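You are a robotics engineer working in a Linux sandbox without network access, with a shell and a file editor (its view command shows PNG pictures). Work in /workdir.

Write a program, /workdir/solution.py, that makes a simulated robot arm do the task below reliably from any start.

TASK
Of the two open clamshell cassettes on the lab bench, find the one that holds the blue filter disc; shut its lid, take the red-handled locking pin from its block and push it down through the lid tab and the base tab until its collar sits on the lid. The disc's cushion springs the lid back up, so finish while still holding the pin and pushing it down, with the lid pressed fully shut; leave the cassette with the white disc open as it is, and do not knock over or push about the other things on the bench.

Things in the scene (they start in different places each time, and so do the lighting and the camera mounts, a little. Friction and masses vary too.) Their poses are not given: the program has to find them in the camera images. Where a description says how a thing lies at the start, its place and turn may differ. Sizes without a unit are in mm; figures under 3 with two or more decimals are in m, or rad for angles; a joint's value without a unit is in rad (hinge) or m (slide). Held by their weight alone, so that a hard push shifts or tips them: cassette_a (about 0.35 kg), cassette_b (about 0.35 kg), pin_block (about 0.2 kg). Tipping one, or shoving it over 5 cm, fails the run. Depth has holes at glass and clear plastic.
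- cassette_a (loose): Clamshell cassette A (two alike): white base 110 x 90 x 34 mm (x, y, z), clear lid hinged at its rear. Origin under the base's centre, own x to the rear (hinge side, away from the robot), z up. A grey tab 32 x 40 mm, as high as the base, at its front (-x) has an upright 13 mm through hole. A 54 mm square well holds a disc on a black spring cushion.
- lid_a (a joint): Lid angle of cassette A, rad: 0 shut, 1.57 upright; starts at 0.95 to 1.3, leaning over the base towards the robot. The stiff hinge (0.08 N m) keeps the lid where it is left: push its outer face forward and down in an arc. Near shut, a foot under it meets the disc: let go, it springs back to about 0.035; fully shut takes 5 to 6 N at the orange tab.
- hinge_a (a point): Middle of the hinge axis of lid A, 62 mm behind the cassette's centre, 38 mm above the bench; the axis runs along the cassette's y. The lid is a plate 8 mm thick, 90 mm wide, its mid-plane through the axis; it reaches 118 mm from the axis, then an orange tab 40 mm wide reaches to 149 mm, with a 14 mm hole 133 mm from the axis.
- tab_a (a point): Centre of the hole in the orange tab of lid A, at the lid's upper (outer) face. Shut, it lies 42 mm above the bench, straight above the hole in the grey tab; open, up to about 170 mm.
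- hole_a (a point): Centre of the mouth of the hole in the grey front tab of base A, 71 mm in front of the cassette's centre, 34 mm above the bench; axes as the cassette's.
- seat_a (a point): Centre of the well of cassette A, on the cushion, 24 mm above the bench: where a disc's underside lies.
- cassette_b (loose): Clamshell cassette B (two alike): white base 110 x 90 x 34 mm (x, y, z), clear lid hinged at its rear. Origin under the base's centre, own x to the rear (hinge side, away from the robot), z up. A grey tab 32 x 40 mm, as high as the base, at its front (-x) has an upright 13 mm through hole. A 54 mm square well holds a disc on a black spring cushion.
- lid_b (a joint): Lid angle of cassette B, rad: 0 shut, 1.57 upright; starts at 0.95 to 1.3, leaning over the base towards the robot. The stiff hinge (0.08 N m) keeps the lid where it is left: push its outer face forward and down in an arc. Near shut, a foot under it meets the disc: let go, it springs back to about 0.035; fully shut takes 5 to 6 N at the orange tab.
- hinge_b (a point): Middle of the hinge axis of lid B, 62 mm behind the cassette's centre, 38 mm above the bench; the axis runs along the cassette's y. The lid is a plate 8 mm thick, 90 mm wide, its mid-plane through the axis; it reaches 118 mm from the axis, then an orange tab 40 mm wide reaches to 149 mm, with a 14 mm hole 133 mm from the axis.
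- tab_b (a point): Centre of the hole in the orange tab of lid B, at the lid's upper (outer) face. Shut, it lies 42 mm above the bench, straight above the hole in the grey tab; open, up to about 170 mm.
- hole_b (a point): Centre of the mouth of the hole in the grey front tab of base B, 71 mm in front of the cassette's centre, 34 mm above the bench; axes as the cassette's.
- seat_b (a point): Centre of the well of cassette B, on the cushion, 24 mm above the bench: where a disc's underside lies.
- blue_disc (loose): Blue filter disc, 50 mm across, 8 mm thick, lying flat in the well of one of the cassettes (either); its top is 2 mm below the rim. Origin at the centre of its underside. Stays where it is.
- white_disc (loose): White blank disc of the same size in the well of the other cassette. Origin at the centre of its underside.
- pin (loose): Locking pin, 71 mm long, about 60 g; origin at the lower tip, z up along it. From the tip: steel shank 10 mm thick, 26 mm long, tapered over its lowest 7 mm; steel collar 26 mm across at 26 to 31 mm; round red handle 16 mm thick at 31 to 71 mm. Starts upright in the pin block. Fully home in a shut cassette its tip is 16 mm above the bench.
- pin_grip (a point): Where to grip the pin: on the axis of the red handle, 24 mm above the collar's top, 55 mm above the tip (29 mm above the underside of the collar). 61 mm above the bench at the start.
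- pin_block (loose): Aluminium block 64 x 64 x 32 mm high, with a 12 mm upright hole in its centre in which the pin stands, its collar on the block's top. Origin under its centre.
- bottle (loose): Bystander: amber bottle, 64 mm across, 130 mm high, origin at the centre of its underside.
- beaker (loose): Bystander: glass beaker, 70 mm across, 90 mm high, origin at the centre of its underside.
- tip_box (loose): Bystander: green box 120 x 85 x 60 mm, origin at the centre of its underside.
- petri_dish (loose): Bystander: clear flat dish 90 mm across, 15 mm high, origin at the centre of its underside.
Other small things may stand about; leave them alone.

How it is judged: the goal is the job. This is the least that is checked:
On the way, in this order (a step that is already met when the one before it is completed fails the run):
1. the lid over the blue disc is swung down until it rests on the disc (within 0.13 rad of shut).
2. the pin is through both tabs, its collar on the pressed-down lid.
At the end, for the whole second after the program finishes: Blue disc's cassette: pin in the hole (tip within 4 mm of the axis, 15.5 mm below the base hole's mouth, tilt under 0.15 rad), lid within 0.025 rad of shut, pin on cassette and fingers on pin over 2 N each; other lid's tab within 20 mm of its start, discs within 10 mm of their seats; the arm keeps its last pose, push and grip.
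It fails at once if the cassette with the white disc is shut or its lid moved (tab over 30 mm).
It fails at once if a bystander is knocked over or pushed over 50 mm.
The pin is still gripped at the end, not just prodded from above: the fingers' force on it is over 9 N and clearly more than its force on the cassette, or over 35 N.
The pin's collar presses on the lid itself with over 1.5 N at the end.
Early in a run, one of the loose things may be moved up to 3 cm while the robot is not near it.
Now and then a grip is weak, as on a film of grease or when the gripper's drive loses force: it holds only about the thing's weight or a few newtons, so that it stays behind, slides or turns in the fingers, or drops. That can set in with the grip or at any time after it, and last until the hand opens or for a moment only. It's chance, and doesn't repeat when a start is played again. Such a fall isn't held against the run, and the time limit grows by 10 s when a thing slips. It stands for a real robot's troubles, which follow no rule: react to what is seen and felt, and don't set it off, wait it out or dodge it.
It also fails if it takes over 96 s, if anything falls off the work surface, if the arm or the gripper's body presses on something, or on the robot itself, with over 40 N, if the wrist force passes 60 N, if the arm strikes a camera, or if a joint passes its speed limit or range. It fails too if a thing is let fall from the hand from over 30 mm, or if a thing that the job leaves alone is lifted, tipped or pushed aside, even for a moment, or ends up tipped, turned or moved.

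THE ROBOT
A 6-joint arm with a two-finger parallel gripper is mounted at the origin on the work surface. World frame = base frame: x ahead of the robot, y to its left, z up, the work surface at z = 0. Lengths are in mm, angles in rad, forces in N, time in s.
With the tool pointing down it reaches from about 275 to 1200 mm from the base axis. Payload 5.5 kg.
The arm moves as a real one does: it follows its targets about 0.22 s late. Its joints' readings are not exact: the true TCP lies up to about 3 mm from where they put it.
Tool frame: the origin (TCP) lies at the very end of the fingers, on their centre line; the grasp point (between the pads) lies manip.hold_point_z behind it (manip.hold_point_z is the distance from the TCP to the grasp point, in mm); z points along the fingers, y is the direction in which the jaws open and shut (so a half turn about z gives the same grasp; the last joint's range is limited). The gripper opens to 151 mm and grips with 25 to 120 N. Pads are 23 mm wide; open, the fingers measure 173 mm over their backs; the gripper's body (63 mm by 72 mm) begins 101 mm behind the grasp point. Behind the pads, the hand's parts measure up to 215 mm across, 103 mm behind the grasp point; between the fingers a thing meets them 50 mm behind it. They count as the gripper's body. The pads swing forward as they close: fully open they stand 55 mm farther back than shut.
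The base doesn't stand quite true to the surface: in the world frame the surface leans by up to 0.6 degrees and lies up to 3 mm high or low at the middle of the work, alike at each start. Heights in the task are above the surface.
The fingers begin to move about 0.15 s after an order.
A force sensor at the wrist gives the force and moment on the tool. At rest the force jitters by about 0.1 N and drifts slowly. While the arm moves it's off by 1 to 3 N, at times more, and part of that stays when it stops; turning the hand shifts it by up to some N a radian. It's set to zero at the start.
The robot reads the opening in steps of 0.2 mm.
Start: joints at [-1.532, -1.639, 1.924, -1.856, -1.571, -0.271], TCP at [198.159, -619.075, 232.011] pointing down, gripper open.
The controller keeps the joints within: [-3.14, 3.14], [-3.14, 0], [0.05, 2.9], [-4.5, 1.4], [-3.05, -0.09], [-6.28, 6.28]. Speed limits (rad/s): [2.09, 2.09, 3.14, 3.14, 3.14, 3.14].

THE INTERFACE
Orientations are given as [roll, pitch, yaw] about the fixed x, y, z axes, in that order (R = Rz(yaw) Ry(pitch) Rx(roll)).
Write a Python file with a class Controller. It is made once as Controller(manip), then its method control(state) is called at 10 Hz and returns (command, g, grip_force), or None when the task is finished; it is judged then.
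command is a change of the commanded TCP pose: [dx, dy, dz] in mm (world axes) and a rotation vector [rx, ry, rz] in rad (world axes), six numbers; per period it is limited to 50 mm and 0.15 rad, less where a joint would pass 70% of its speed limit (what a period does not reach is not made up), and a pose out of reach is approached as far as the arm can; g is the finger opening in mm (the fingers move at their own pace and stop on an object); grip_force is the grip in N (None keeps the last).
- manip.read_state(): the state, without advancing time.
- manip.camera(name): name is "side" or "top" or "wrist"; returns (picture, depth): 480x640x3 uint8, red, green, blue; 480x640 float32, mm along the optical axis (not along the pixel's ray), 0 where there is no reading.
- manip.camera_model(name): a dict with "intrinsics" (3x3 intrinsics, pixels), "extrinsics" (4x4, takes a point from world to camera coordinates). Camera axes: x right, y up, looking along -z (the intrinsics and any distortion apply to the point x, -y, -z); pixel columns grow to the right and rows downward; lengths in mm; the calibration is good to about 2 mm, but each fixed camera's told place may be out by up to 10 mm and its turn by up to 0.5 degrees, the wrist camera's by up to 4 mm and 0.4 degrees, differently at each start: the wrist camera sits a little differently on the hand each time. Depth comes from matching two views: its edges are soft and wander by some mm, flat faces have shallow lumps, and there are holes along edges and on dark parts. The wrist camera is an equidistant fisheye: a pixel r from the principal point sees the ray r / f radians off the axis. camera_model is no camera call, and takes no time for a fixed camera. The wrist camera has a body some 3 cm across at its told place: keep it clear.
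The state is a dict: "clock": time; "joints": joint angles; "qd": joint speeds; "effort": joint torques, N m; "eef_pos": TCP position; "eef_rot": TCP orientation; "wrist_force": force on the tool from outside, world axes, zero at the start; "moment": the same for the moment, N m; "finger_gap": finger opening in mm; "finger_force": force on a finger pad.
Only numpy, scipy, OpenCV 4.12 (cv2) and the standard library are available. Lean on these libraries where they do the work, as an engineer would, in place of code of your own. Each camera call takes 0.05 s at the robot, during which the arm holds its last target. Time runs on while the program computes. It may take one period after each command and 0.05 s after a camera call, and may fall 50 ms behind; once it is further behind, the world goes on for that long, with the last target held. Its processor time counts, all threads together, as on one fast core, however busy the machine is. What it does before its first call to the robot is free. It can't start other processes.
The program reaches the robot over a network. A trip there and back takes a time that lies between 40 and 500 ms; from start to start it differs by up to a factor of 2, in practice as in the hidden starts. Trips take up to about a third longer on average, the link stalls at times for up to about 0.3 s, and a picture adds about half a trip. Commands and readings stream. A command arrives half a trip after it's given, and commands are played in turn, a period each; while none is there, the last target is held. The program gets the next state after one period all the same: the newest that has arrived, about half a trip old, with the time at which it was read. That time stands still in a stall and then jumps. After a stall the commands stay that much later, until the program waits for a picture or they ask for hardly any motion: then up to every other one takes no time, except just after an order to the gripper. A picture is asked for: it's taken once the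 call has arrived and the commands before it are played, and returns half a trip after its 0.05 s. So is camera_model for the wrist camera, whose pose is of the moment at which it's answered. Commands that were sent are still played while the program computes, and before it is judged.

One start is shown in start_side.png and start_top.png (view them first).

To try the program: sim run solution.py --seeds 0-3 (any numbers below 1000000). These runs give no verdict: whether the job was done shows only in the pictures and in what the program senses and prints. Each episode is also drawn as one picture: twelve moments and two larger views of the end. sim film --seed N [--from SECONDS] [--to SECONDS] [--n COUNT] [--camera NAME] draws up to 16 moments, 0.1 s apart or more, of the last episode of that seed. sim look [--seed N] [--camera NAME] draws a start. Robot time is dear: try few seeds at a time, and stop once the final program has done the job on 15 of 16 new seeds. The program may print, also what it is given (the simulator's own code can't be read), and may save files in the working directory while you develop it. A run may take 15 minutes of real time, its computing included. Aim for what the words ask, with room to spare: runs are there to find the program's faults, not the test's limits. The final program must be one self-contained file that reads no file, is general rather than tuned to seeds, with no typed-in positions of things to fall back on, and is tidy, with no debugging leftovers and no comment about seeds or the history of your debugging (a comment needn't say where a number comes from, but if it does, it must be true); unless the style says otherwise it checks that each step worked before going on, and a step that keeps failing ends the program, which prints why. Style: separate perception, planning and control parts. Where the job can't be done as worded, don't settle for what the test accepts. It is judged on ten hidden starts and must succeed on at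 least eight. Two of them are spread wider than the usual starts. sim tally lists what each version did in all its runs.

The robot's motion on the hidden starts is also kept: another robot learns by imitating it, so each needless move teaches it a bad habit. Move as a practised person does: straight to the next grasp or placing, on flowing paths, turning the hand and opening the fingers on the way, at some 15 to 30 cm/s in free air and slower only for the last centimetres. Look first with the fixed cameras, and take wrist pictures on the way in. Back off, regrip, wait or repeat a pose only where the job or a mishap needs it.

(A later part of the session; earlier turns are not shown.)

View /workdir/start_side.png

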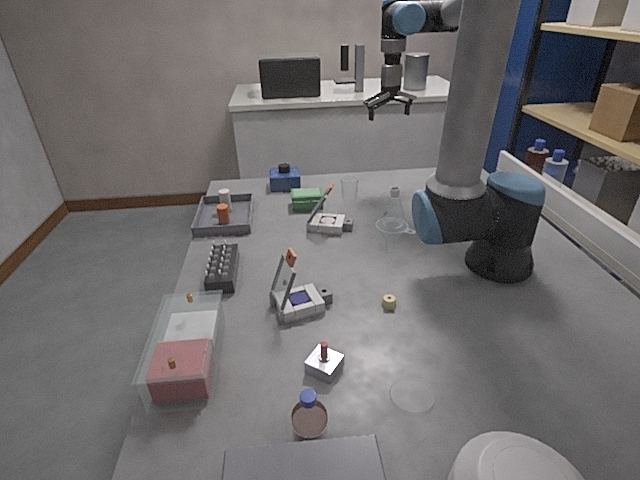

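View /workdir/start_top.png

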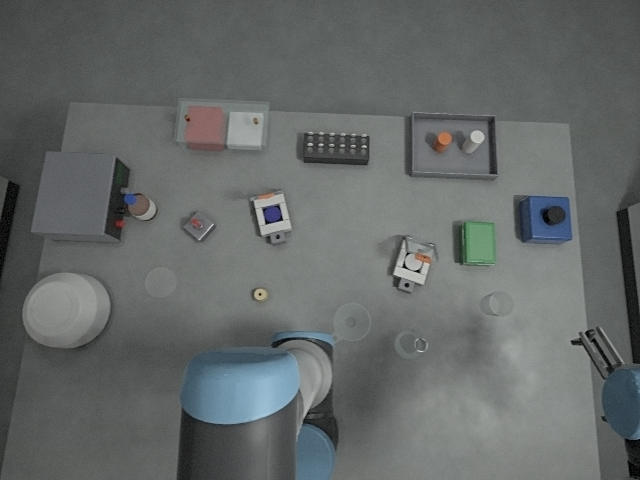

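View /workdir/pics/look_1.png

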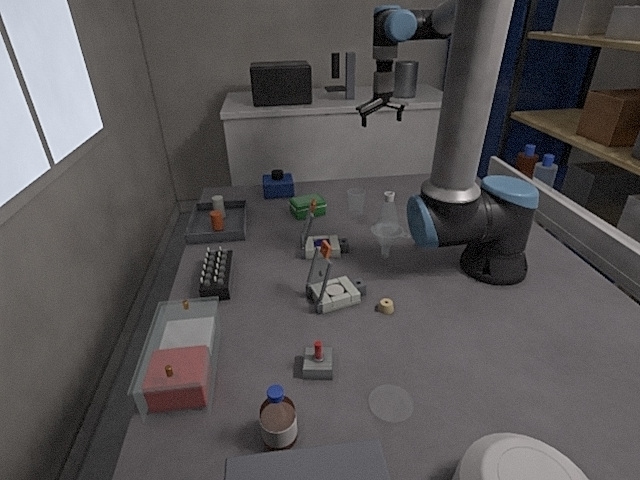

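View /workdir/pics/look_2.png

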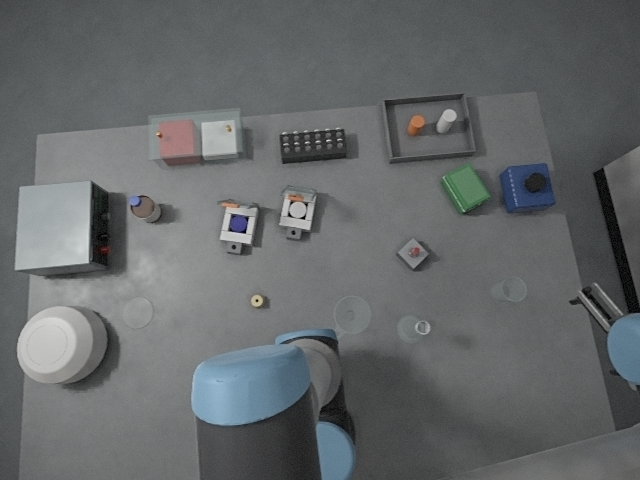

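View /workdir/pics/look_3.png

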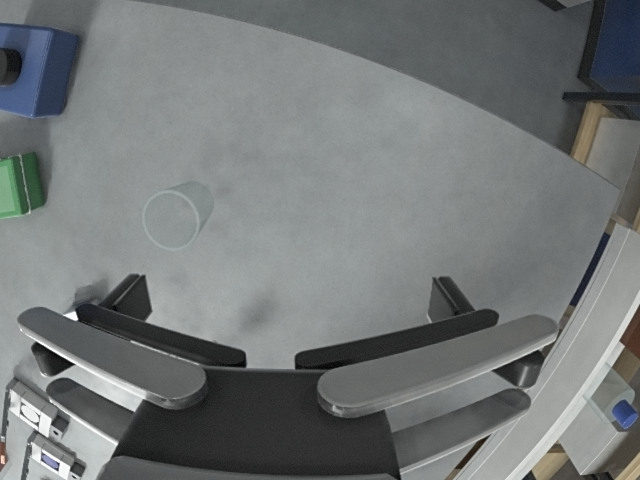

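```bash
cd /workdir; mkdir -p data; cat > dump.py <<'E'
import numpy as np, pickle, time, os
class Controller:
    def __init__(s, m):
        s.m=m
    def control(s, st):
        m=s.m; d={'state':st,'hp':m.hold_point_z}
        for c in ('top','side','wrist'):
            d[c]=(m.camera(c), m.camera_model(c)); print(c,m.read_state()['clock'])
        n=len(os.listdir('/workdir/data'))
        pickle.dump(d,open('/workdir/data/start_%02d.pkl'%n,'wb'))
        if n==0:
            print(st, m.hold_point_z, [x for x in dir(m) if x[0]!='_'])
            for c in ('top','side','wrist'): print(c,d[c][1])
        return None
E
sim run dump.py --seeds 0-7; ls data pics
for s in $(seq 10 21); do sim look --seed $s --camera top; done >/tmp/l; python3 -c "
import cv2,numpy as np
f=[l.split()[1] for l in open('/tmp/l')]
im=[cv2.imread(x)[60:400] for x in f]
cv2.imwrite('/tmp/sheet.png',np.vstack([np.hstack(im[i:i+3]) for i in range(0,12,3)]))"
```

View /tmp/sheet.png

```text
seed 0: ran (2.62 s)
  peaks (forces smoothed over 0.04 s; joint_speed as a share of its limit): {'wrist_N': 0.05, 'joint_speed': 0.0}
  printed:
    top 0.2583
    side 0.625
    wrist 1.2167
seed 1: ran (3.12 s)
  peaks (forces smoothed over 0.04 s; joint_speed as a share of its limit): {'wrist_N': 0.06, 'joint_speed': 0.0}
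  printed:
    top 0.3583
    side 0.8583
    wrist 1.6667
seed 2: ran (3.16 s)
  peaks (forces smoothed over 0.04 s; joint_speed as a share of its limit): {'wrist_N': 0.06, 'joint_speed': 0.0}
  printed:
    top 0.35
    side 0.8667
    wrist 1.7083
    {'clock': 0.0, 'joints': array([-1.5319867 , -1.63869548,  1.92420715, -1.85629811, -1.570808  ,
           -0.27098881]), 'qd': array([-0.00031837, -0.00056235,  0.00060038,  0.00050671,  0.00040007,
           -0.0004603 ]), 'effort': array([-2.97114410e-01, -3.99459161e+01, -4.72340709e+01, -4.54607209e+00,
           -3.42749323e-02, -5.16372553e-03]), 'eef_pos': array([ 198.1643161 , -619.06783609,  232.00304458]), 'eef_rot': array([ 3.14158405e+00,  1.26393733e-05, -1.26099789e+00]), 'wrist_force': array([0., 0., 0.]), 'moment': array([-0.00016869,  0.00159644,  0.00120386]), 'finger_force': 0.0, 'finger_gap': 150.72} 18.0 ['Unreachable', 'camera', 'camera_model', 'hold_point_z', 'read_state']
    top {'intrinsics': array([[432.44841361,   0.        , 316.98931112],
           [  0.        , 432.44841361, 234.43127237],
           [  0.        ,   0.        ,   1.        ]]), 'extrinsics': array([[-9.73527914e-02, -9.95249929e-01, -1.13795806e-04,
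             8.92004222e+00],
           [ 9.67277097e-01, -9.46434773e-02,  2.35409495e-01,
            -5.43706227e+02],
           [-2.34302053e-01,  2.28076994e-02,  9.71896268e-01,
            -1.16438819e+03],
           [ 0.00000000e+00,  0.00000000e+00,  0.00000000e+00,
             1.00000000e+00]])}
    side {'intrinsics': array([[408.4032349 ,   0.        , 319.08282647],
           [  0.        , 408.4032349 , 242.03027817],
           [  0.        ,   0.        ,   1.        ]]), 'extrinsics': array([[-9.96297430e-01,  8.58012065e-02, -5.43910717e-03,
             5.44399224e+02],
           [-4.89371317e-02, -5.13952803e-01,  8.56421435e-01,
            -9.26252626e+01],
           [ 7.06865480e-02,  8.53516649e-01,  5.16248722e-01,
            -1.23881776e+03],
           [ 0.00000000e+00,  0.00000000e+00,  0.00000000e+00,
             1.00000000e+00]])}
    wrist {'intrinsics': array([[371.64829954,   0.        , 312.80357502],
           [  0.        , 371.64829954, 237.36910558],
           [  0.        ,   0.        ,   1.        ]]), 'extrinsics': array([[-9.52258665e-01, -3.05292377e-01,  7.36209295e-06,
            -1.47864509e+01],
           [ 2.89261616e-01, -9.02263714e-01, -3.19762270e-01,
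            -5.50444114e+02],
           [ 9.76276259e-02, -3.04494262e-01,  9.47497805e-01,
            -6.67546475e+02],
           [ 0.00000000e+00,  0.00000000e+00,  0.00000000e+00,
             1.00000000e+00]])}
seed 3: ran (2.76 s)
  peaks (forces smoothed over 0.04 s; joint_speed as a share of its limit): {'wrist_N': 0.05, 'joint_speed': 0.0}
  printed:
    top 0.275
    side 0.6917
    wrist 1.3417
seed 4: ran (3.09 s)
  peaks (forces smoothed over 0.04 s; joint_speed as a share of its limit): {'wrist_N': 0.06, 'joint_speed': 0.0}
  printed:
    top 0.35
    side 0.875
    wrist 1.65
seed 5: ran (2.63 s)
  peaks (forces smoothed over 0.04 s; joint_speed as a share of its limit): {'wrist_N': 0.05, 'joint_speed': 0.0}
  printed:
    top 0.2583
    side 0.6333
    wrist 1.2167
seed 6: ran (3.12 s)
  peaks (forces smoothed over 0.04 s; joint_speed as a share of its limit): {'wrist_N': 0.06, 'joint_speed': 0.0}
  printed:
    top 0.35
    side 0.8417
    wrist 1.6667
seed 7: ran (2.63 s)
  peaks (forces smoothed over 0.04 s; joint_speed as a share of its limit): {'wrist_N': 0.05, 'joint_speed': 0.0}
  printed:
    top 0.2583
    side 0.625
    wrist 1.225
8 run
data:
start_00.pkl
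start_01.pkl
start_02.pkl
start_03.pkl
start_04.pkl
start_05.pkl
start_06.pkl
start_07.pkl

pics:
look_1.png
look_2.png
look_3.png
```

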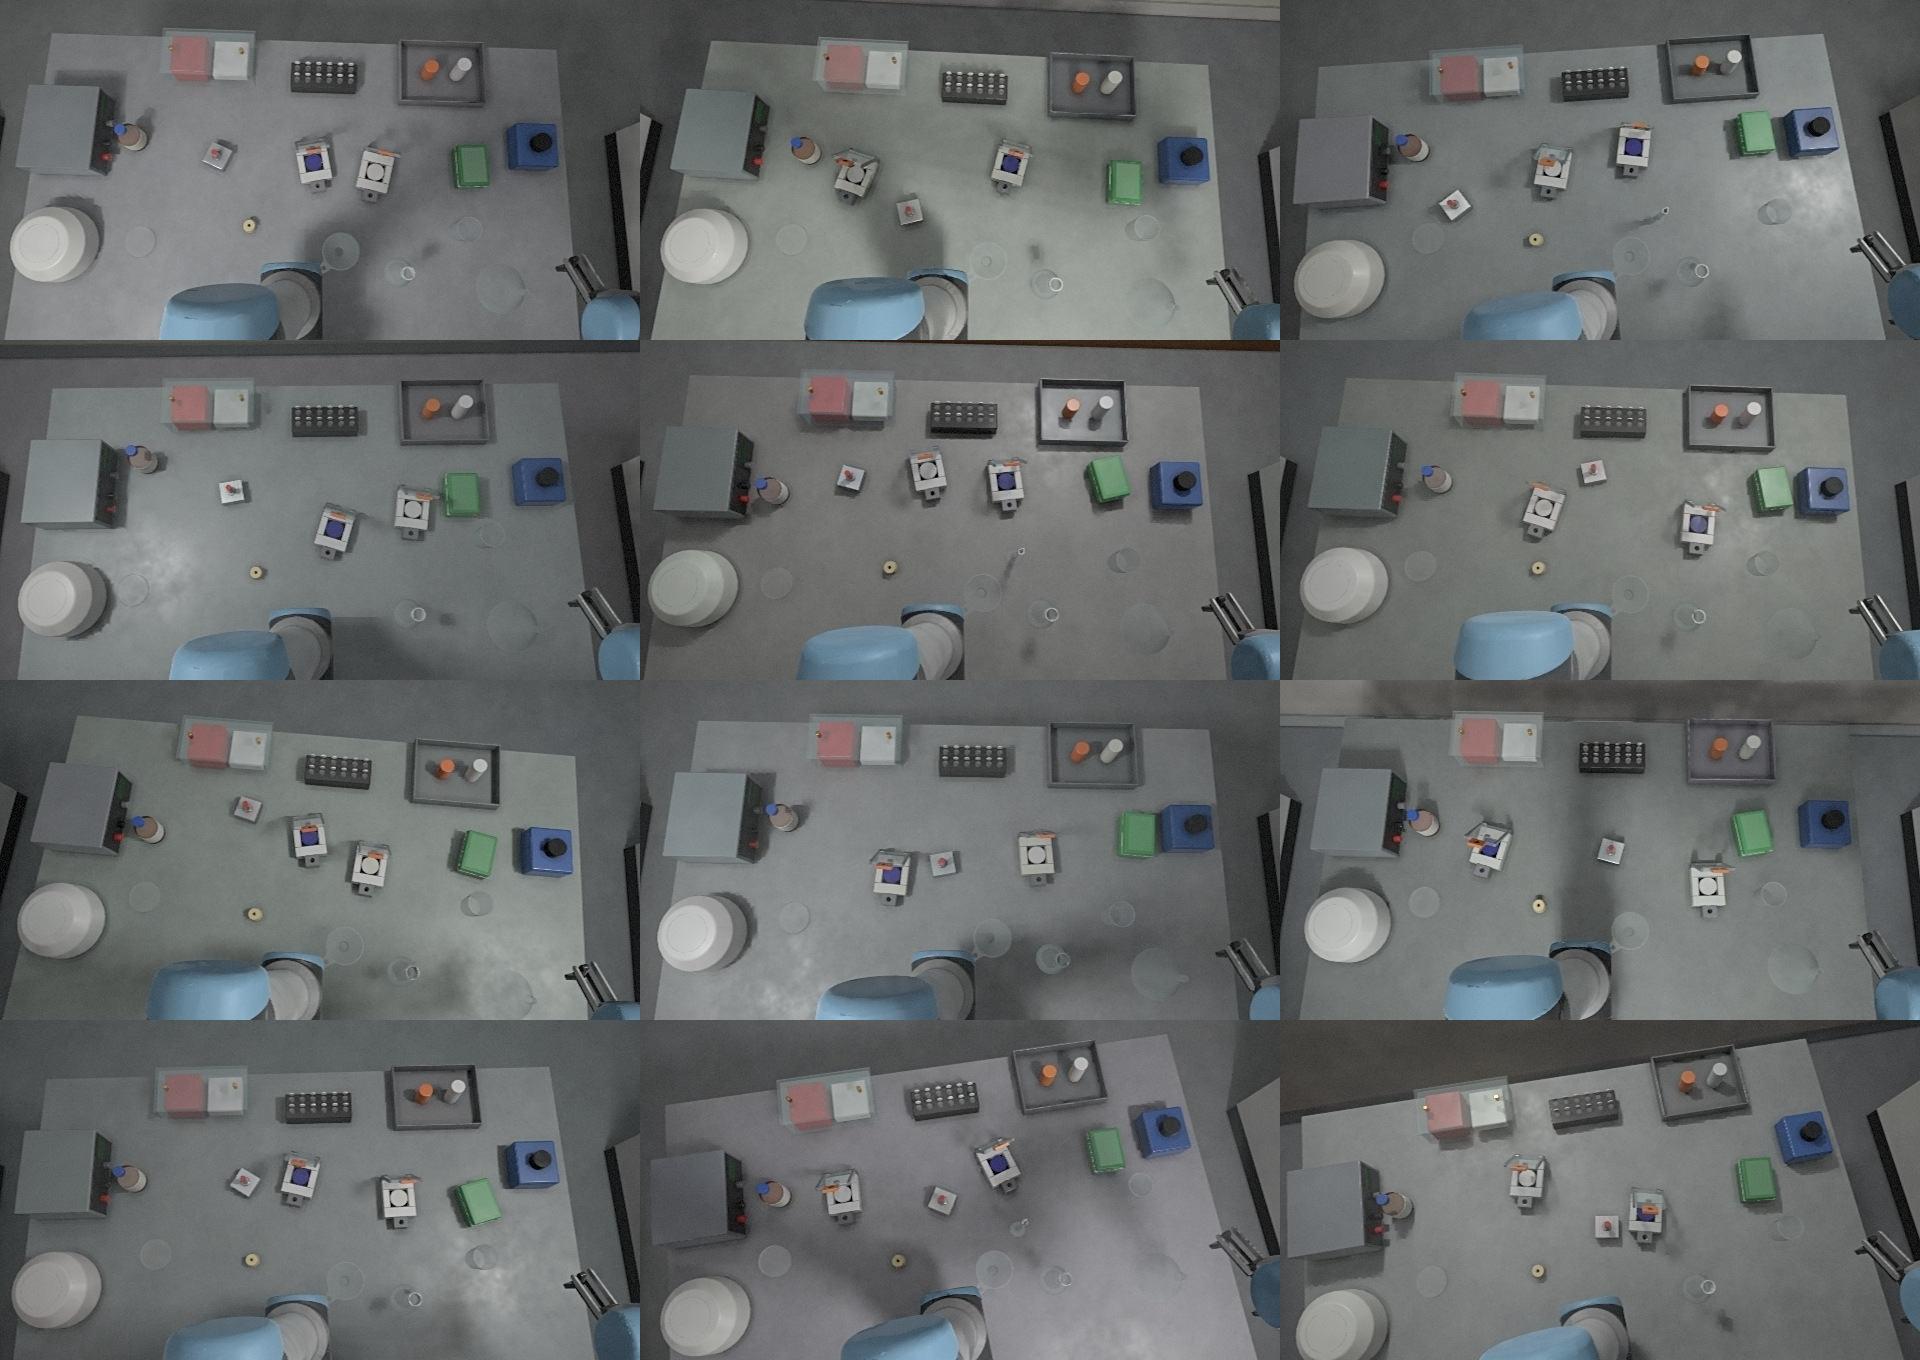

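```bash
cd /workdir; cat > /tmp/u.py <<'E'
import numpy as np,cv2,pickle,glob
from scipy.spatial.transform import Rotation as Ro
np.set_printoptions(precision=2,suppress=True,linewidth=170)
def cloud(dep,mod,fish=False):
    K=mod['intrinsics'];T=np.linalg.inv(mod['extrinsics'])
    v,u=np.mgrid[:480,:640]
    x=(u-K[0,2])/K[0,0];y=(v-K[1,2])/K[1,1]
    if fish:
        r=np.hypot(x,y)+1e-9;s=np.tan(r)/r;x=x*s;y=y*s
    P=np.dstack([x*dep,-y*dep,-dep])@T[:3,:3].T+T[:3,3]
    return P
E
cat > /tmp/a.py <<'E'
import sys;sys.path.insert(0,'/tmp')
from u import *
rows=[]
for i,f in enumerate(sorted(glob.glob('data/start*'))):
    d=pickle.load(open(f,'rb'))
    st=d['state'];R=Ro.from_euler('xyz',st['eef_rot']).as_matrix()
    T=np.linalg.inv(d['wrist'][1]['extrinsics'])
    print(R.T@(T[:3,3]-st['eef_pos']),Ro.from_matrix(R.T@T[:3,:3]).as_euler('xyz',degrees=True),d['wrist'][1]['intrinsics'][0], np.linalg.inv(d['top'][1]['extrinsics'])[:3,3],np.linalg.inv(d['side'][1]['extrinsics'])[:3,3])
    if i<2:
      for c,sl in (('top',np.s_[160:310,170:470]),('side',np.s_[200:400,230:430])):
        (im,dep),mod=d[c];P=cloud(dep,mod)
        h=cv2.applyColorMap(np.clip((P[...,2]+15)*255/110,0,255).astype('u1'),cv2.COLORMAP_TURBO);h[dep==0]=0
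        a=np.hstack([im[...,::-1][sl],h[sl]]);k=1800/a.shape[1]
        if c=='top' or i==0: rows.append(cv2.resize(a,None,fx=k,fy=k,interpolation=cv2.INTER_NEAREST))
cv2.imwrite('/tmp/a.png',np.vstack(rows))
d=pickle.load(open('data/start_00.pkl','rb'))
(im,dep),mod=d['wrist'];h=cv2.applyColorMap(np.clip(dep/2.5,0,255).astype('u1'),cv2.COLORMAP_TURBO);h[dep==0]=0
cv2.imwrite('/tmp/b.png',np.hstack([im[...,::-1],h]));print(dep[dep>0].min())
E
python3 /tmp/a.py
```

View /tmp/a.png

View /tmp/b.png

```text
[  84.99   14.45 -224.49] [161.35  -0.    89.97] [371.65   0.   312.8 ] [ 253.96  -16.02 1259.66] [625.42 963.04 721.83]
[  85.     14.43 -224.48] [161.35   0.    89.97] [371.65   0.   312.8 ] [ 261.68  -43.12 1232.03] [628.62 942.76 684.46]
[  84.99   14.43 -224.47] [161.35   0.    89.97] [371.65   0.   312.8 ] [ 239.1   -31.06 1249.76] [628.2  956.66 699.37]
[  84.99   14.44 -224.47] [161.35   0.    89.97] [371.65   0.   312.8 ] [ 266.53  -32.57 1259.8 ] [608.06 970.45 686.93]
[  84.99   14.45 -224.47] [161.35   0.    89.98] [371.65   0.   312.8 ] [ 251.19  -20.51 1240.35] [608.97 952.95 706.9 ]
[  84.99   14.43 -224.47] [161.35   0.    89.97] [371.65   0.   312.8 ] [ 234.99  -42.58 1234.77] [609.04 940.71 707.2 ]
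[  84.99   14.44 -224.48] [161.35   0.    89.97] [371.65   0.   312.8 ] [ 240.96  -44.74 1251.4 ] [643.54 928.13 714.11]
[  84.99   14.43 -224.47] [161.35  -0.    89.97] [371.65   0.   312.8 ] [ 276.55  -45.51 1245.77] [627.02 947.06 700.87]
58.29499
```

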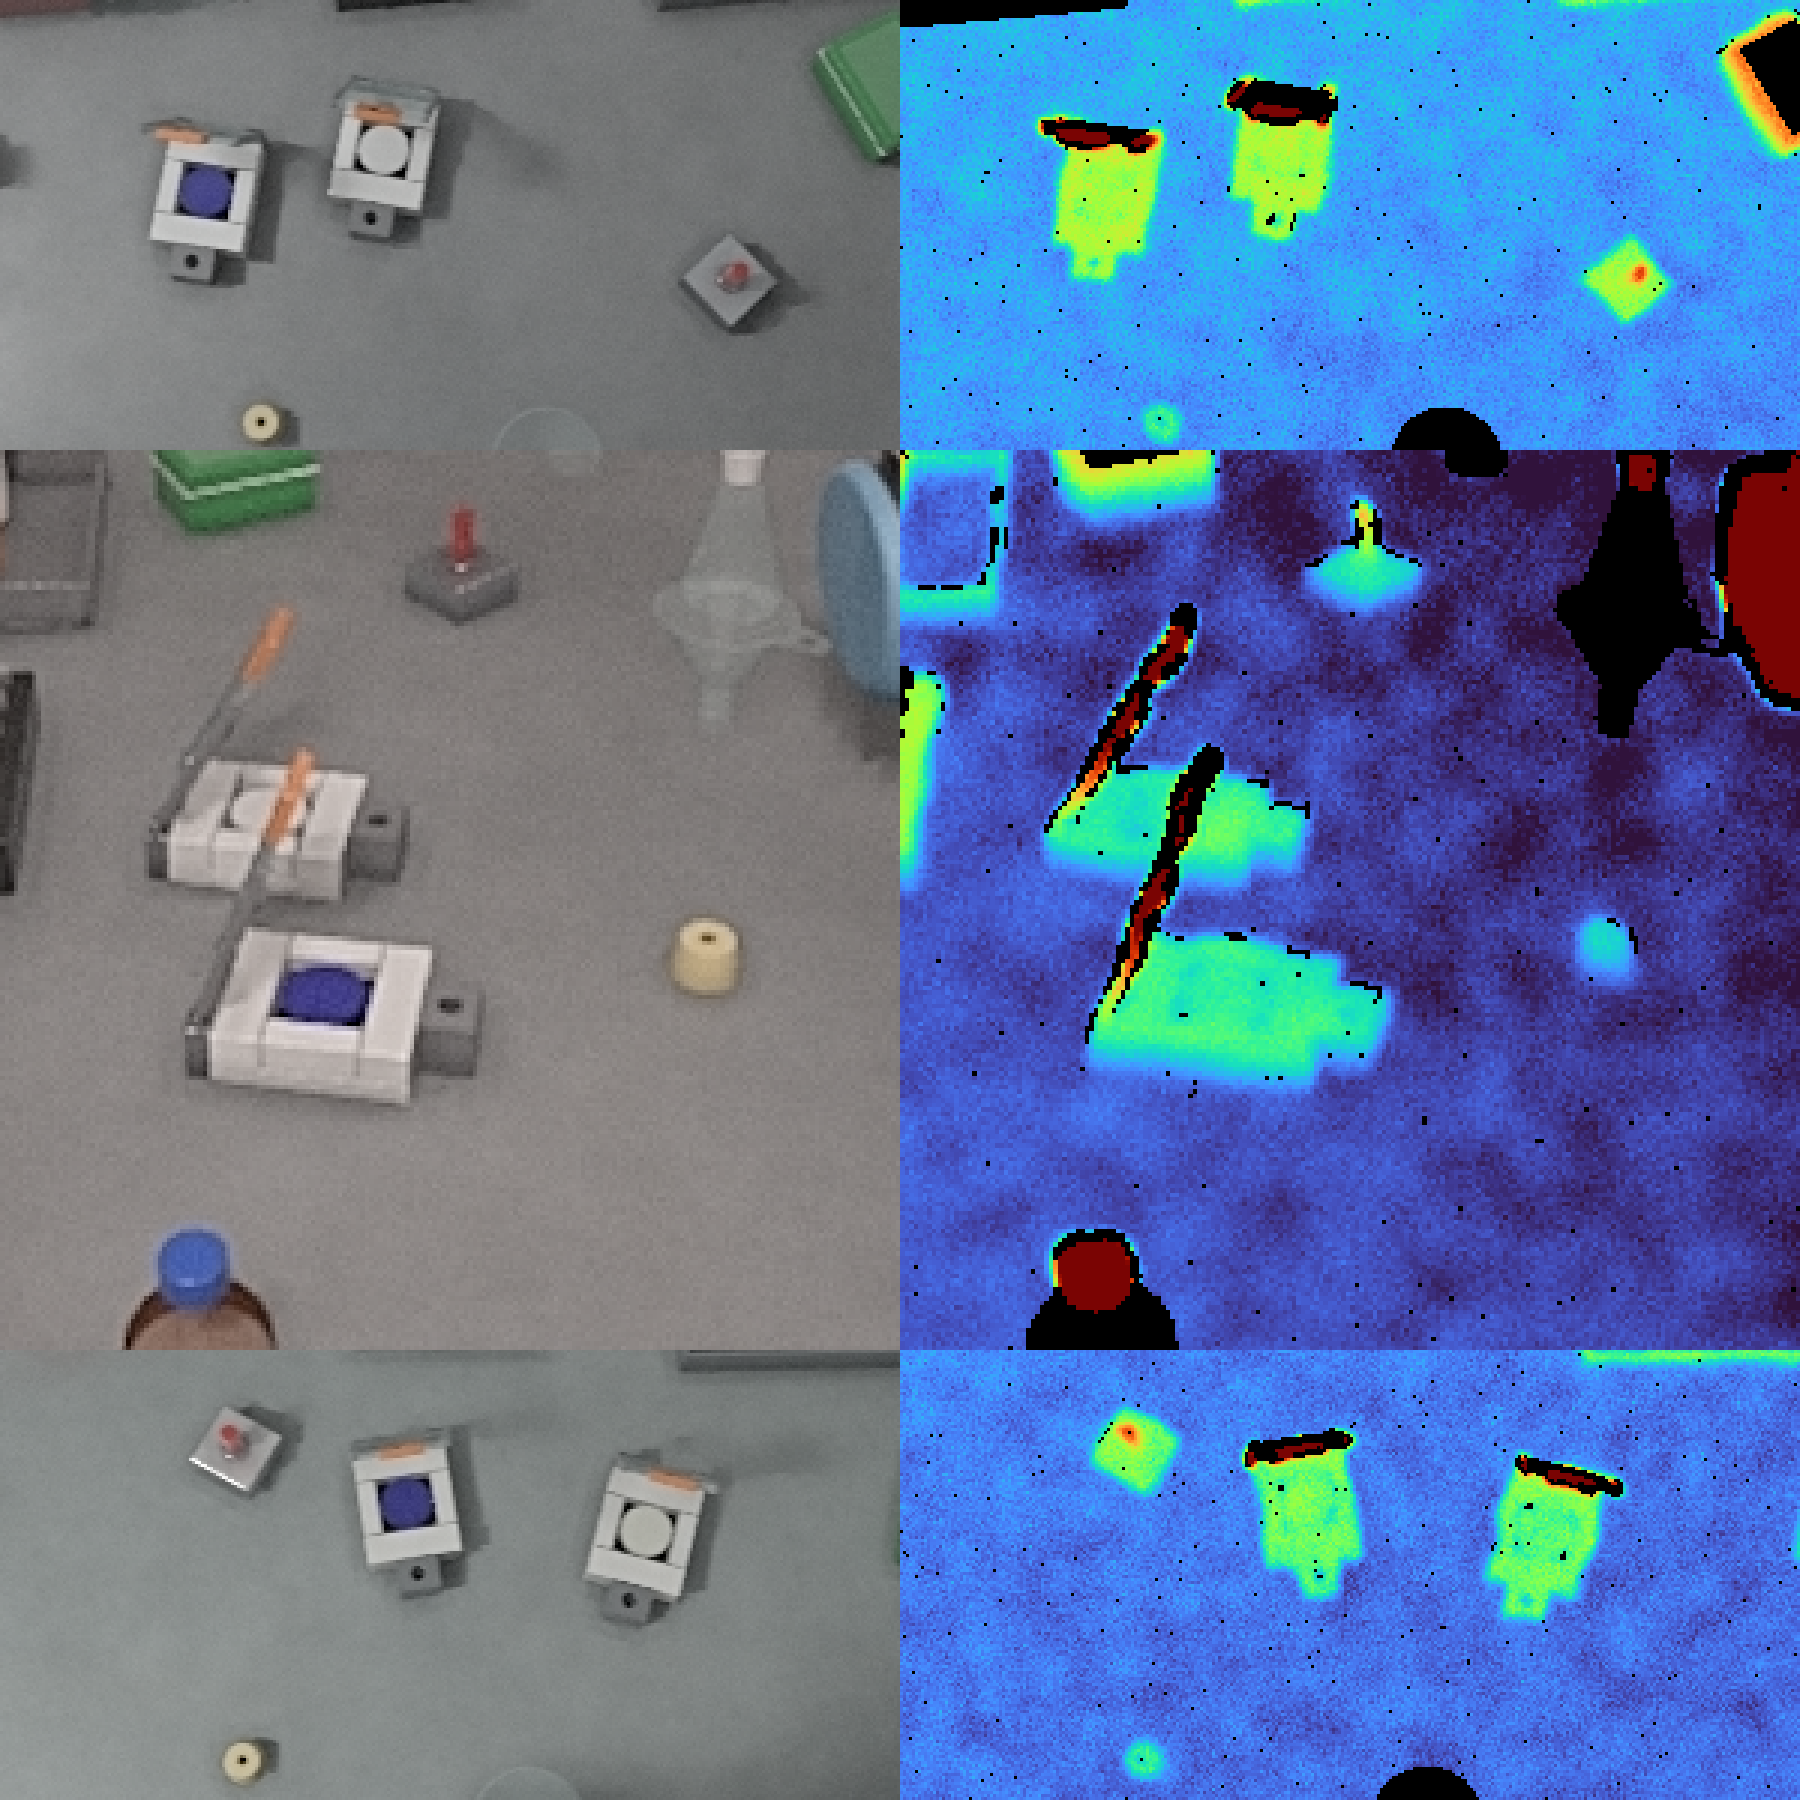

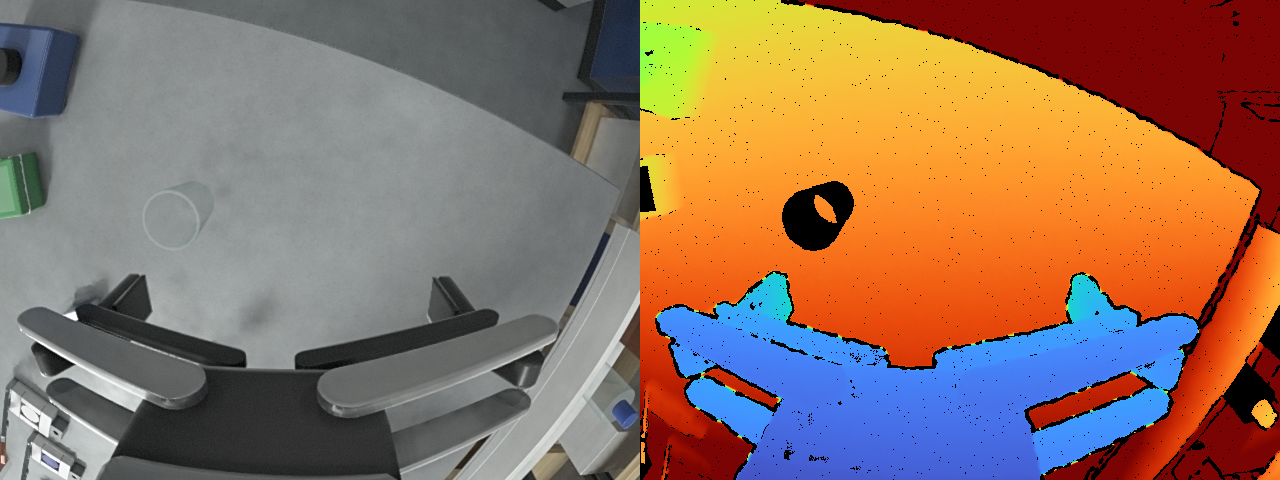

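```bash
cd /workdir; cat > /tmp/a.py <<'E'
import sys;sys.path.insert(0,'/tmp')
from u import *
rows=[]
for i,f in enumerate(sorted(glob.glob('data/start*'))):
    d=pickle.load(open(f,'rb'))
    st=d['state'];R=Ro.from_euler('xyz',st['eef_rot']).as_matrix()
    (im,dep),mod=d['wrist'];P=cloud(dep,mod,True);Q=(P-st['eef_pos'])@R
    m=(dep>300)&(dep<600)&(abs(P[...,2])<15);A=np.c_[P[m][:,:2]-[200,-620],np.ones(m.sum())];z=P[m][:,2]
    for _ in range(3):
        c=np.linalg.lstsq(A,z,rcond=None)[0];r=z-A@c;k=abs(r)<2.5*r.std();A=A[k];z=z[k]
    s=f'plane {c*[57.3,57.3,1]} sd {r.std():.2f}'
    (im2,dep2),mod=d['top'];P=cloud(dep2,mod)
    m=(dep2>300)&(abs(P[...,2])<25)&(abs(P[...,0]-550)<250)&(abs(P[...,1])<500);A=np.c_[P[m][:,:2]-[600,0],np.ones(m.sum())];z=P[m][:,2]
    for _ in range(3):
        c=np.linalg.lstsq(A,z,rcond=None)[0];r=z-A@c;k=abs(r)<2.5*r.std();A=A[k];z=z[k]
    print(s,f' top {c*[57.3,57.3,1]} sd {r.std():.2f}', Q[420:440,230:300].reshape(-1,3)[dep[420:440,230:300].ravel()>0].mean(0))
    rows.append(cv2.resize(np.hstack([im[255:335,90:180,::-1],im[255:335,410:500,::-1]]),None,fx=4,fy=4,interpolation=cv2.INTER_CUBIC))
    if i==0:
        q=Q[(dep>0)&(dep<230)];o=np.full((900,1500,3),255,'u1')
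        for a in q[::1]:
            cv2.circle(o,(int(500+a[1]*4),int(900+a[2]*4)),0,(0,0,0));cv2.circle(o,(int(1200+a[0]*4),int(900+a[2]*4)),0,(0,0,0))
        for z in range(-220,0,20): cv2.line(o,(0,900+z*4),(1500,900+z*4),(200,200,255));cv2.putText(o,str(z),(0,900+z*4),0,.5,(0,0,255))
        for y in range(-100,101,20): cv2.line(o,(500+y*4,0),(500+y*4,900),(200,200,255))
        for y in range(-40,61,20): cv2.line(o,(1200+y*4,0),(1200+y*4,900),(255,200,200))
        cv2.imwrite('/tmp/b.png',o)
cv2.imwrite('/tmp/a.png',np.vstack([np.hstack(rows[i:i+2]) for i in range(0,8,2)]))
E
python3 /tmp/a.py; for s in 12 14 20 21; do sim look --seed $s --camera side; done >/tmp/l; python3 -c "
import cv2,numpy as np
f=[l.split()[1] for l in open('/tmp/l')]
im=[cv2.resize(cv2.imread(x)[100:450,150:550],None,fx=2,fy=2) for x in f]
cv2.imwrite('/tmp/sheet.png',np.vstack([np.hstack(im[i:i+2]) for i in range(0,4,2)]))"
```

View /tmp/a.png

View /tmp/b.png

View /tmp/sheet.png

```text
plane [ 0.44  0.17 -3.93] sd 0.92  top [0.63 0.11 8.74] sd 2.91 [  12.65    2.39 -160.35]
plane [0.9  0.41 2.03] sd 0.90  top [0.38 0.14 1.16] sd 2.86 [  14.21    2.62 -161.73]
plane [ 0.67  0.36 -1.79] sd 0.91  top [0.28 0.46 0.31] sd 3.02 [  14.42    2.67 -161.93]
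plane [ 0.75  0.4  -0.44] sd 0.91  top [ 0.36 -0.28  6.52] sd 2.96 [  16.3     2.98 -163.58]
plane [ 0.58  0.21 -6.58] sd 0.93  top [ 0.48  0.07 -2.69] sd 3.00 [  18.08    3.3  -165.16]
plane [ 0.48  0.44 -3.84] sd 0.92  top [ 0.77 -0.04  1.32] sd 2.94 [  15.5     2.83 -162.88]
plane [ 0.66  0.39 -5.23] sd 0.92  top [  0.4    0.02 -14.81] sd 3.26 [  16.47    3.05 -163.67]
plane [ 0.7   0.39 -1.05] sd 0.91  top [ 0.5  -0.36  4.06] sd 2.90 [  15.71    3.   -163.04]
```

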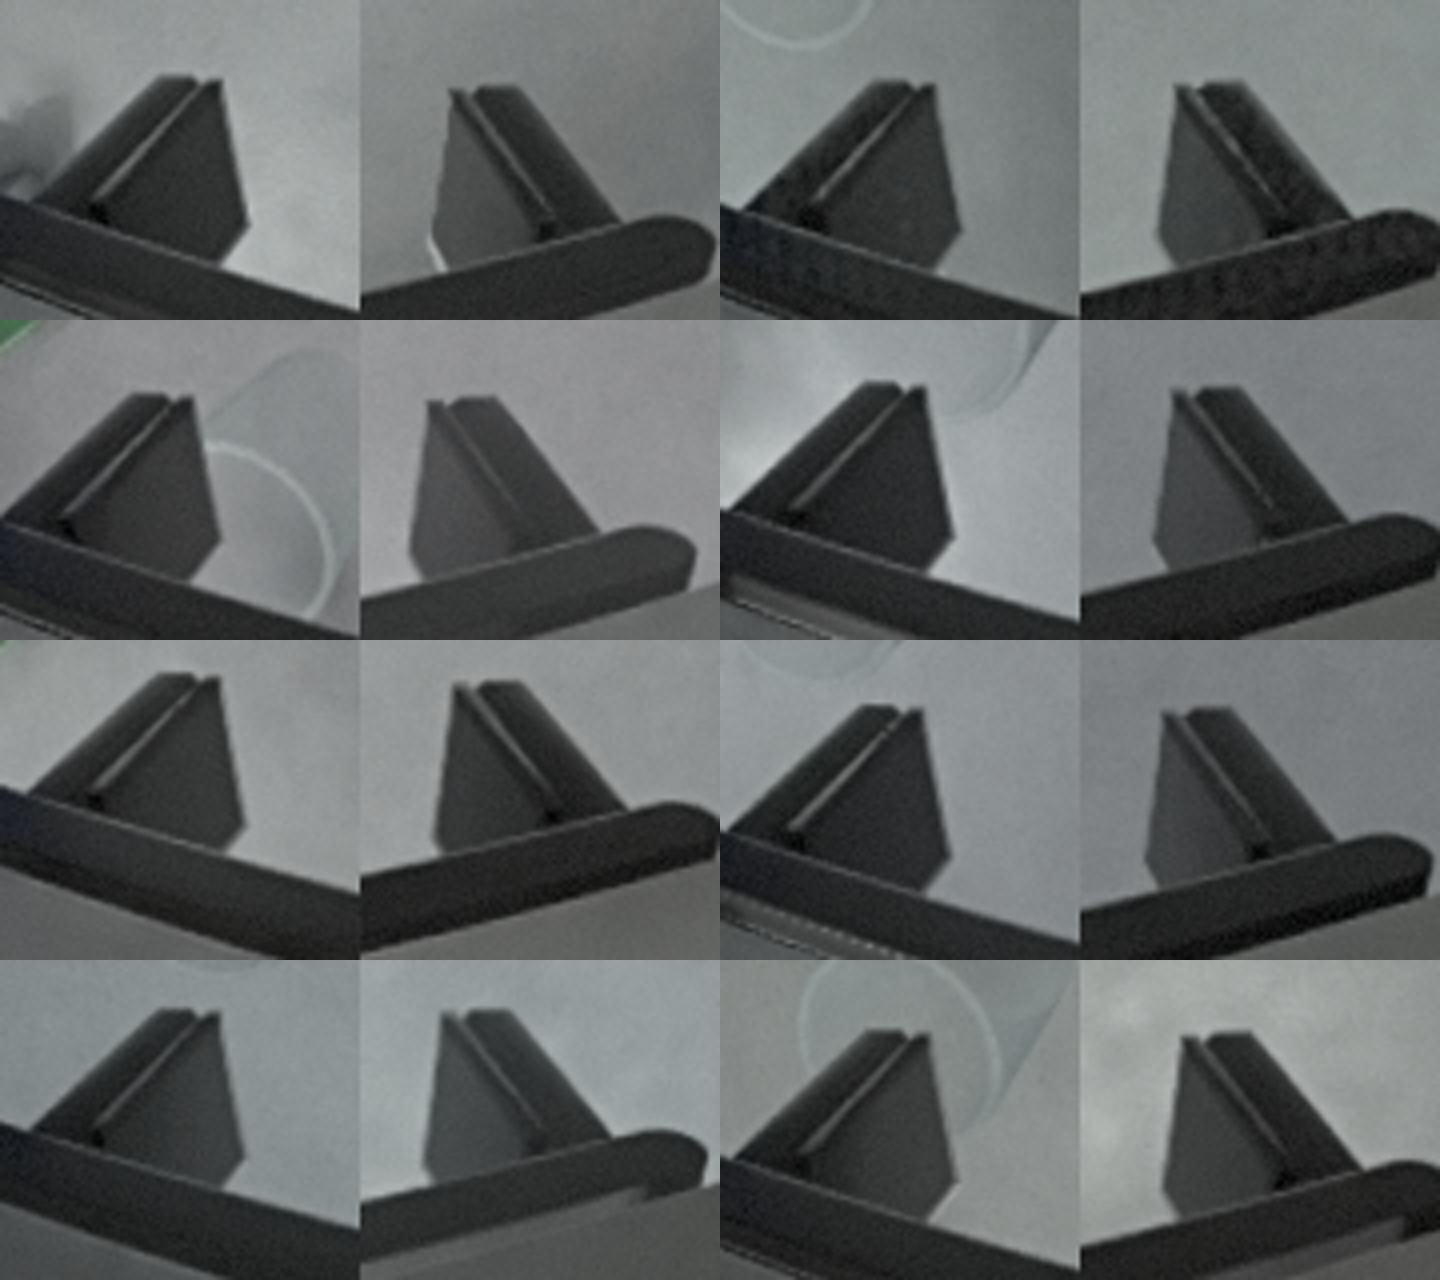

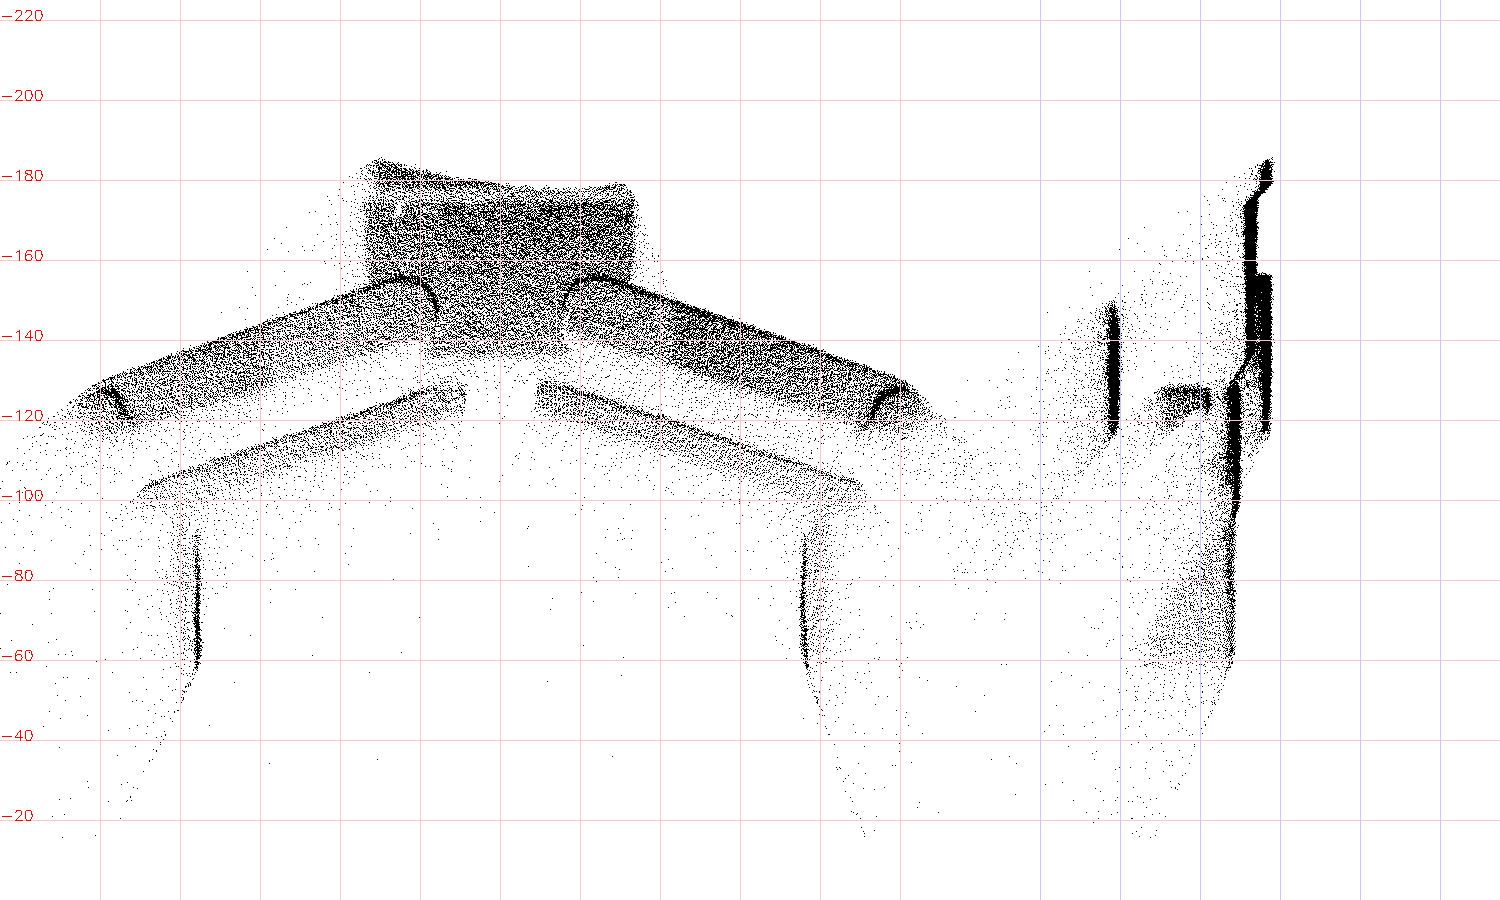

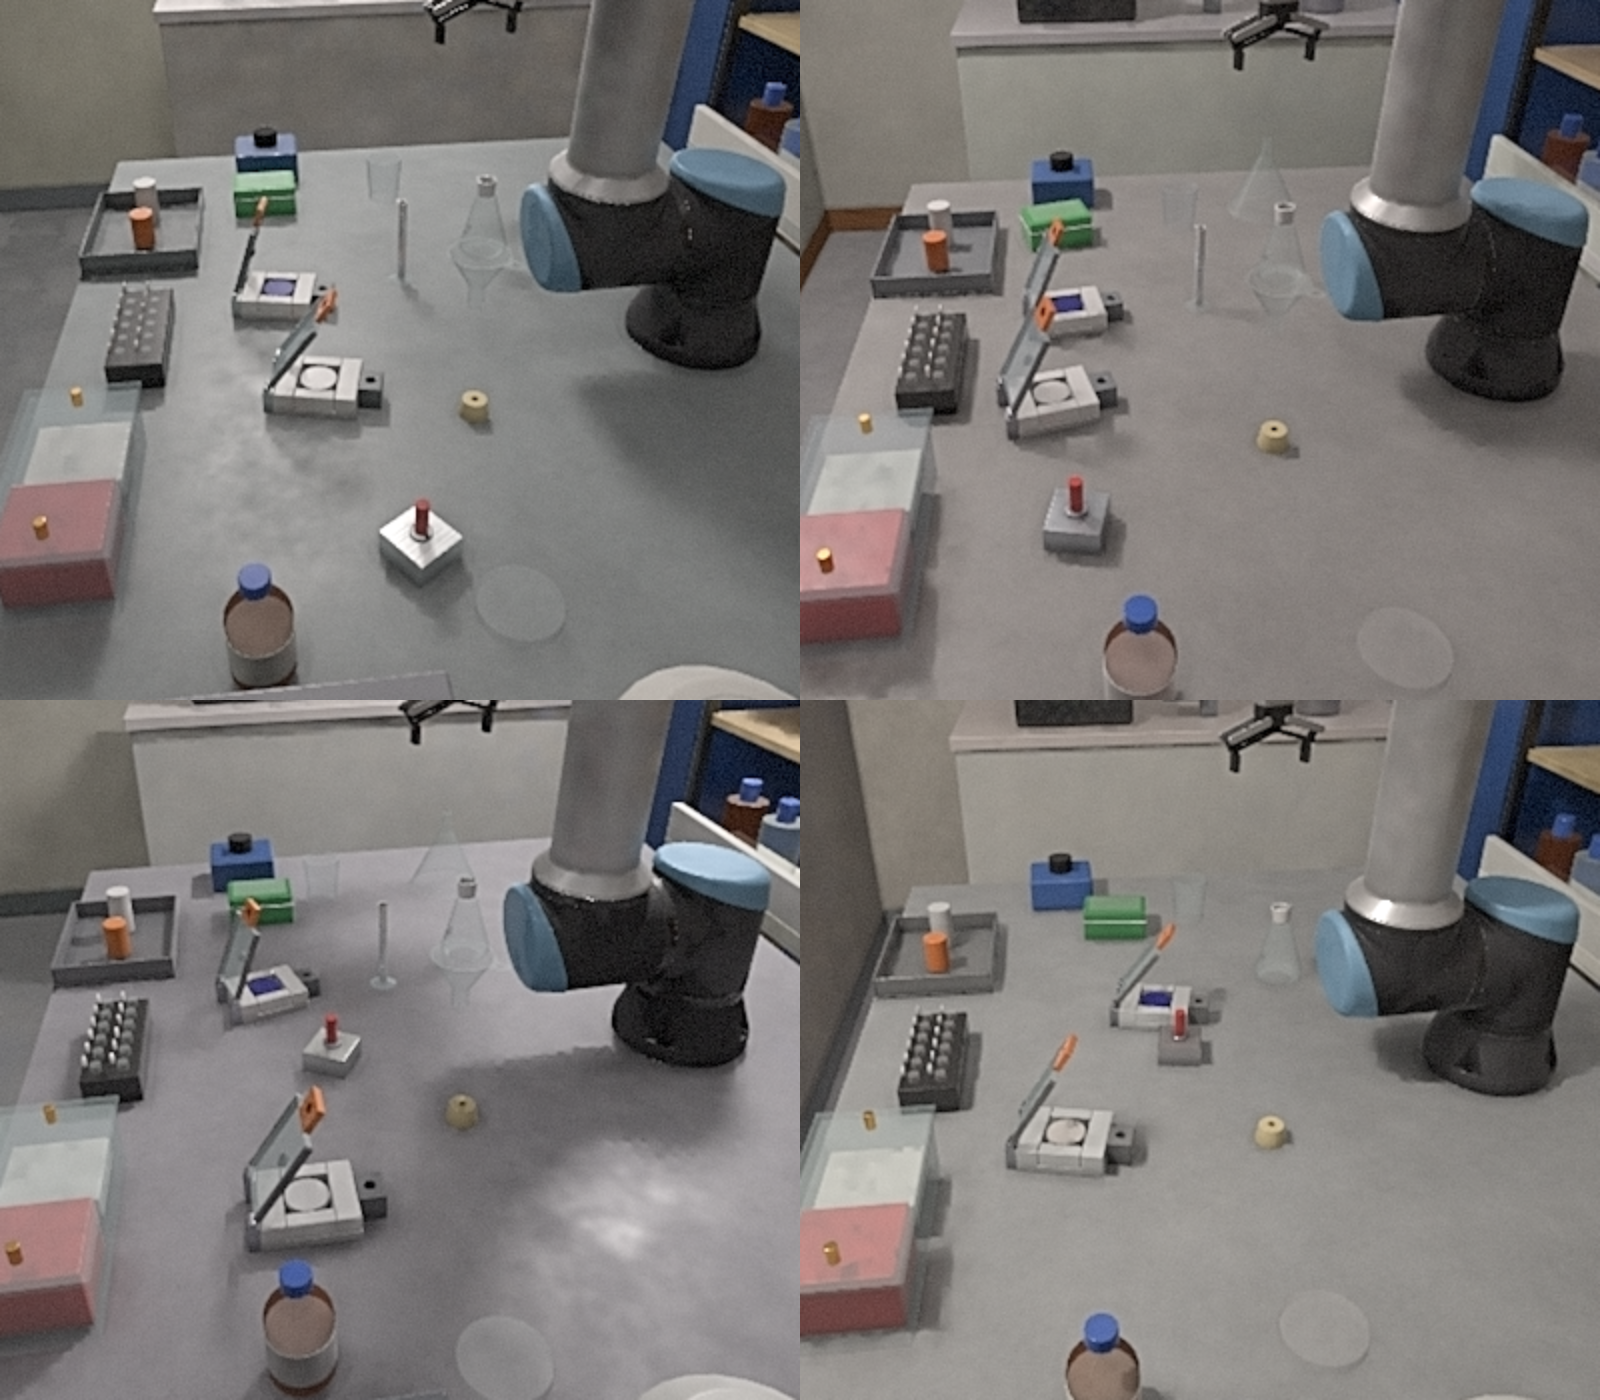

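```bash
cd /workdir; cat > /tmp/a.py <<'E'
import sys;sys.path.insert(0,'/tmp')
from u import *
from scipy.optimize import least_squares
from scipy.ndimage import map_coordinates,gaussian_filter1d
D=[pickle.load(open(f,'rb')) for f in sorted(glob.glob('data/start*'))]
d=D[0];st=d['state'];R=Ro.from_euler('xyz',st['eef_rot']).as_matrix();K=d['wrist'][1]['intrinsics'];T=np.linalg.inv(d['wrist'][1]['extrinsics'])
C=R.T@(T[:3,3]-st['eef_pos']);Rc=R.T@T[:3,:3]
def ray(u,v):
    x=(u-K[0,2])/K[0,0];y=(v-K[1,2])/K[1,1];r=np.hypot(x,y);s=np.tan(r)/r
    return Rc@np.array([x*s,-y*s,-1])
m=np.mean([x['wrist'][0][0].astype(float) for x in D[:1]],0)
L=[[(222,80),(248,226),(222,264),(162,77)],[(450,88),(432,235),(447,265),(520,86)]]
# corners read from the first crop
for side,pts in enumerate(L):
    for (a,b) in pts:
        u=(a+.5)/4-.5+90 if side==0 else (a-360+.5)/4-.5+410; v=(b+.5)/4-.5+255
        r=ray(u,v);y=np.sign(r[1])*75.4;print(side,u,v,C+r*(y-C[1])/r[1], C+r*(-55-C[2])/r[2])
for d in D:
    (im,dep),mod=d['wrist'];Q=(cloud(dep,mod,True)-d['state']['eef_pos'])@R
    q=Q[(dep>0)&(dep<230)]
    f=lambda m,k:np.median(q[m,k])
    a=(q[:,2]>-85)&(q[:,2]<-65)&(q[:,0]<3)
    print(np.array([f(a&(q[:,1]<0),1),f(a&(q[:,1]>0),1),f(abs(q[:,0]-16)<5,0),f(abs(q[:,0]+21)<5,0),f((abs(q[:,1])<12)&(abs(q[:,2]+160)<10),0)]),d['state']['finger_gap'])
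print(repr(K),C,Rc)
E
python3 /tmp/a.py
```

```text
0 145.125 274.625 [  6.93 -75.4  -55.74] [  6.59 -75.79 -55.  ]
0 151.625 311.125 [-15.2  -75.4  -56.36] [-16.01 -76.12 -55.  ]
0 145.125 320.625 [-15.57 -75.4  -66.21] [-22.69 -81.76 -55.  ]
0 130.125 273.875 [ 14.44 -75.4  -71.72] [  6.72 -85.24 -55.  ]
1 432.125 276.625 [  7.7   75.4  -58.03] [  6.29  76.51 -55.  ]
1 427.625 313.375 [-13.3   75.4  -59.23] [-15.81  76.96 -55.  ]
1 431.375 320.875 [-13.53  75.4  -66.61] [-20.77  79.88 -55.  ]
1 449.625 276.125 [ 18.37  75.4  -80.95] [  6.33  86.42 -55.  ]
[-75.54  75.8   13.66 -21.53  12.68] 150.72
[-74.11  75.84  14.97 -19.68  14.28] 150.72
[-78.89  72.33  15.16 -19.83  14.32] 150.72
[-75.55  74.85  16.74 -17.96  16.28] 150.72
[-75.3   76.38  18.   -16.61  18.13] 150.72
[-77.01  74.15  16.12 -18.75  15.53] 150.72
[-75.77  74.44  17.15 -17.66  16.47] 150.72
[-74.94  76.07  16.22 -18.64  15.71] 150.72
array([[371.65,   0.  , 312.8 ],
       [  0.  , 371.65, 237.37],
       [  0.  ,   0.  ,   1.  ]]) [  84.99   14.45 -224.49] [[ 0.    0.95  0.32]
 [ 1.   -0.   -0.  ]
 [ 0.    0.32 -0.95]]
```

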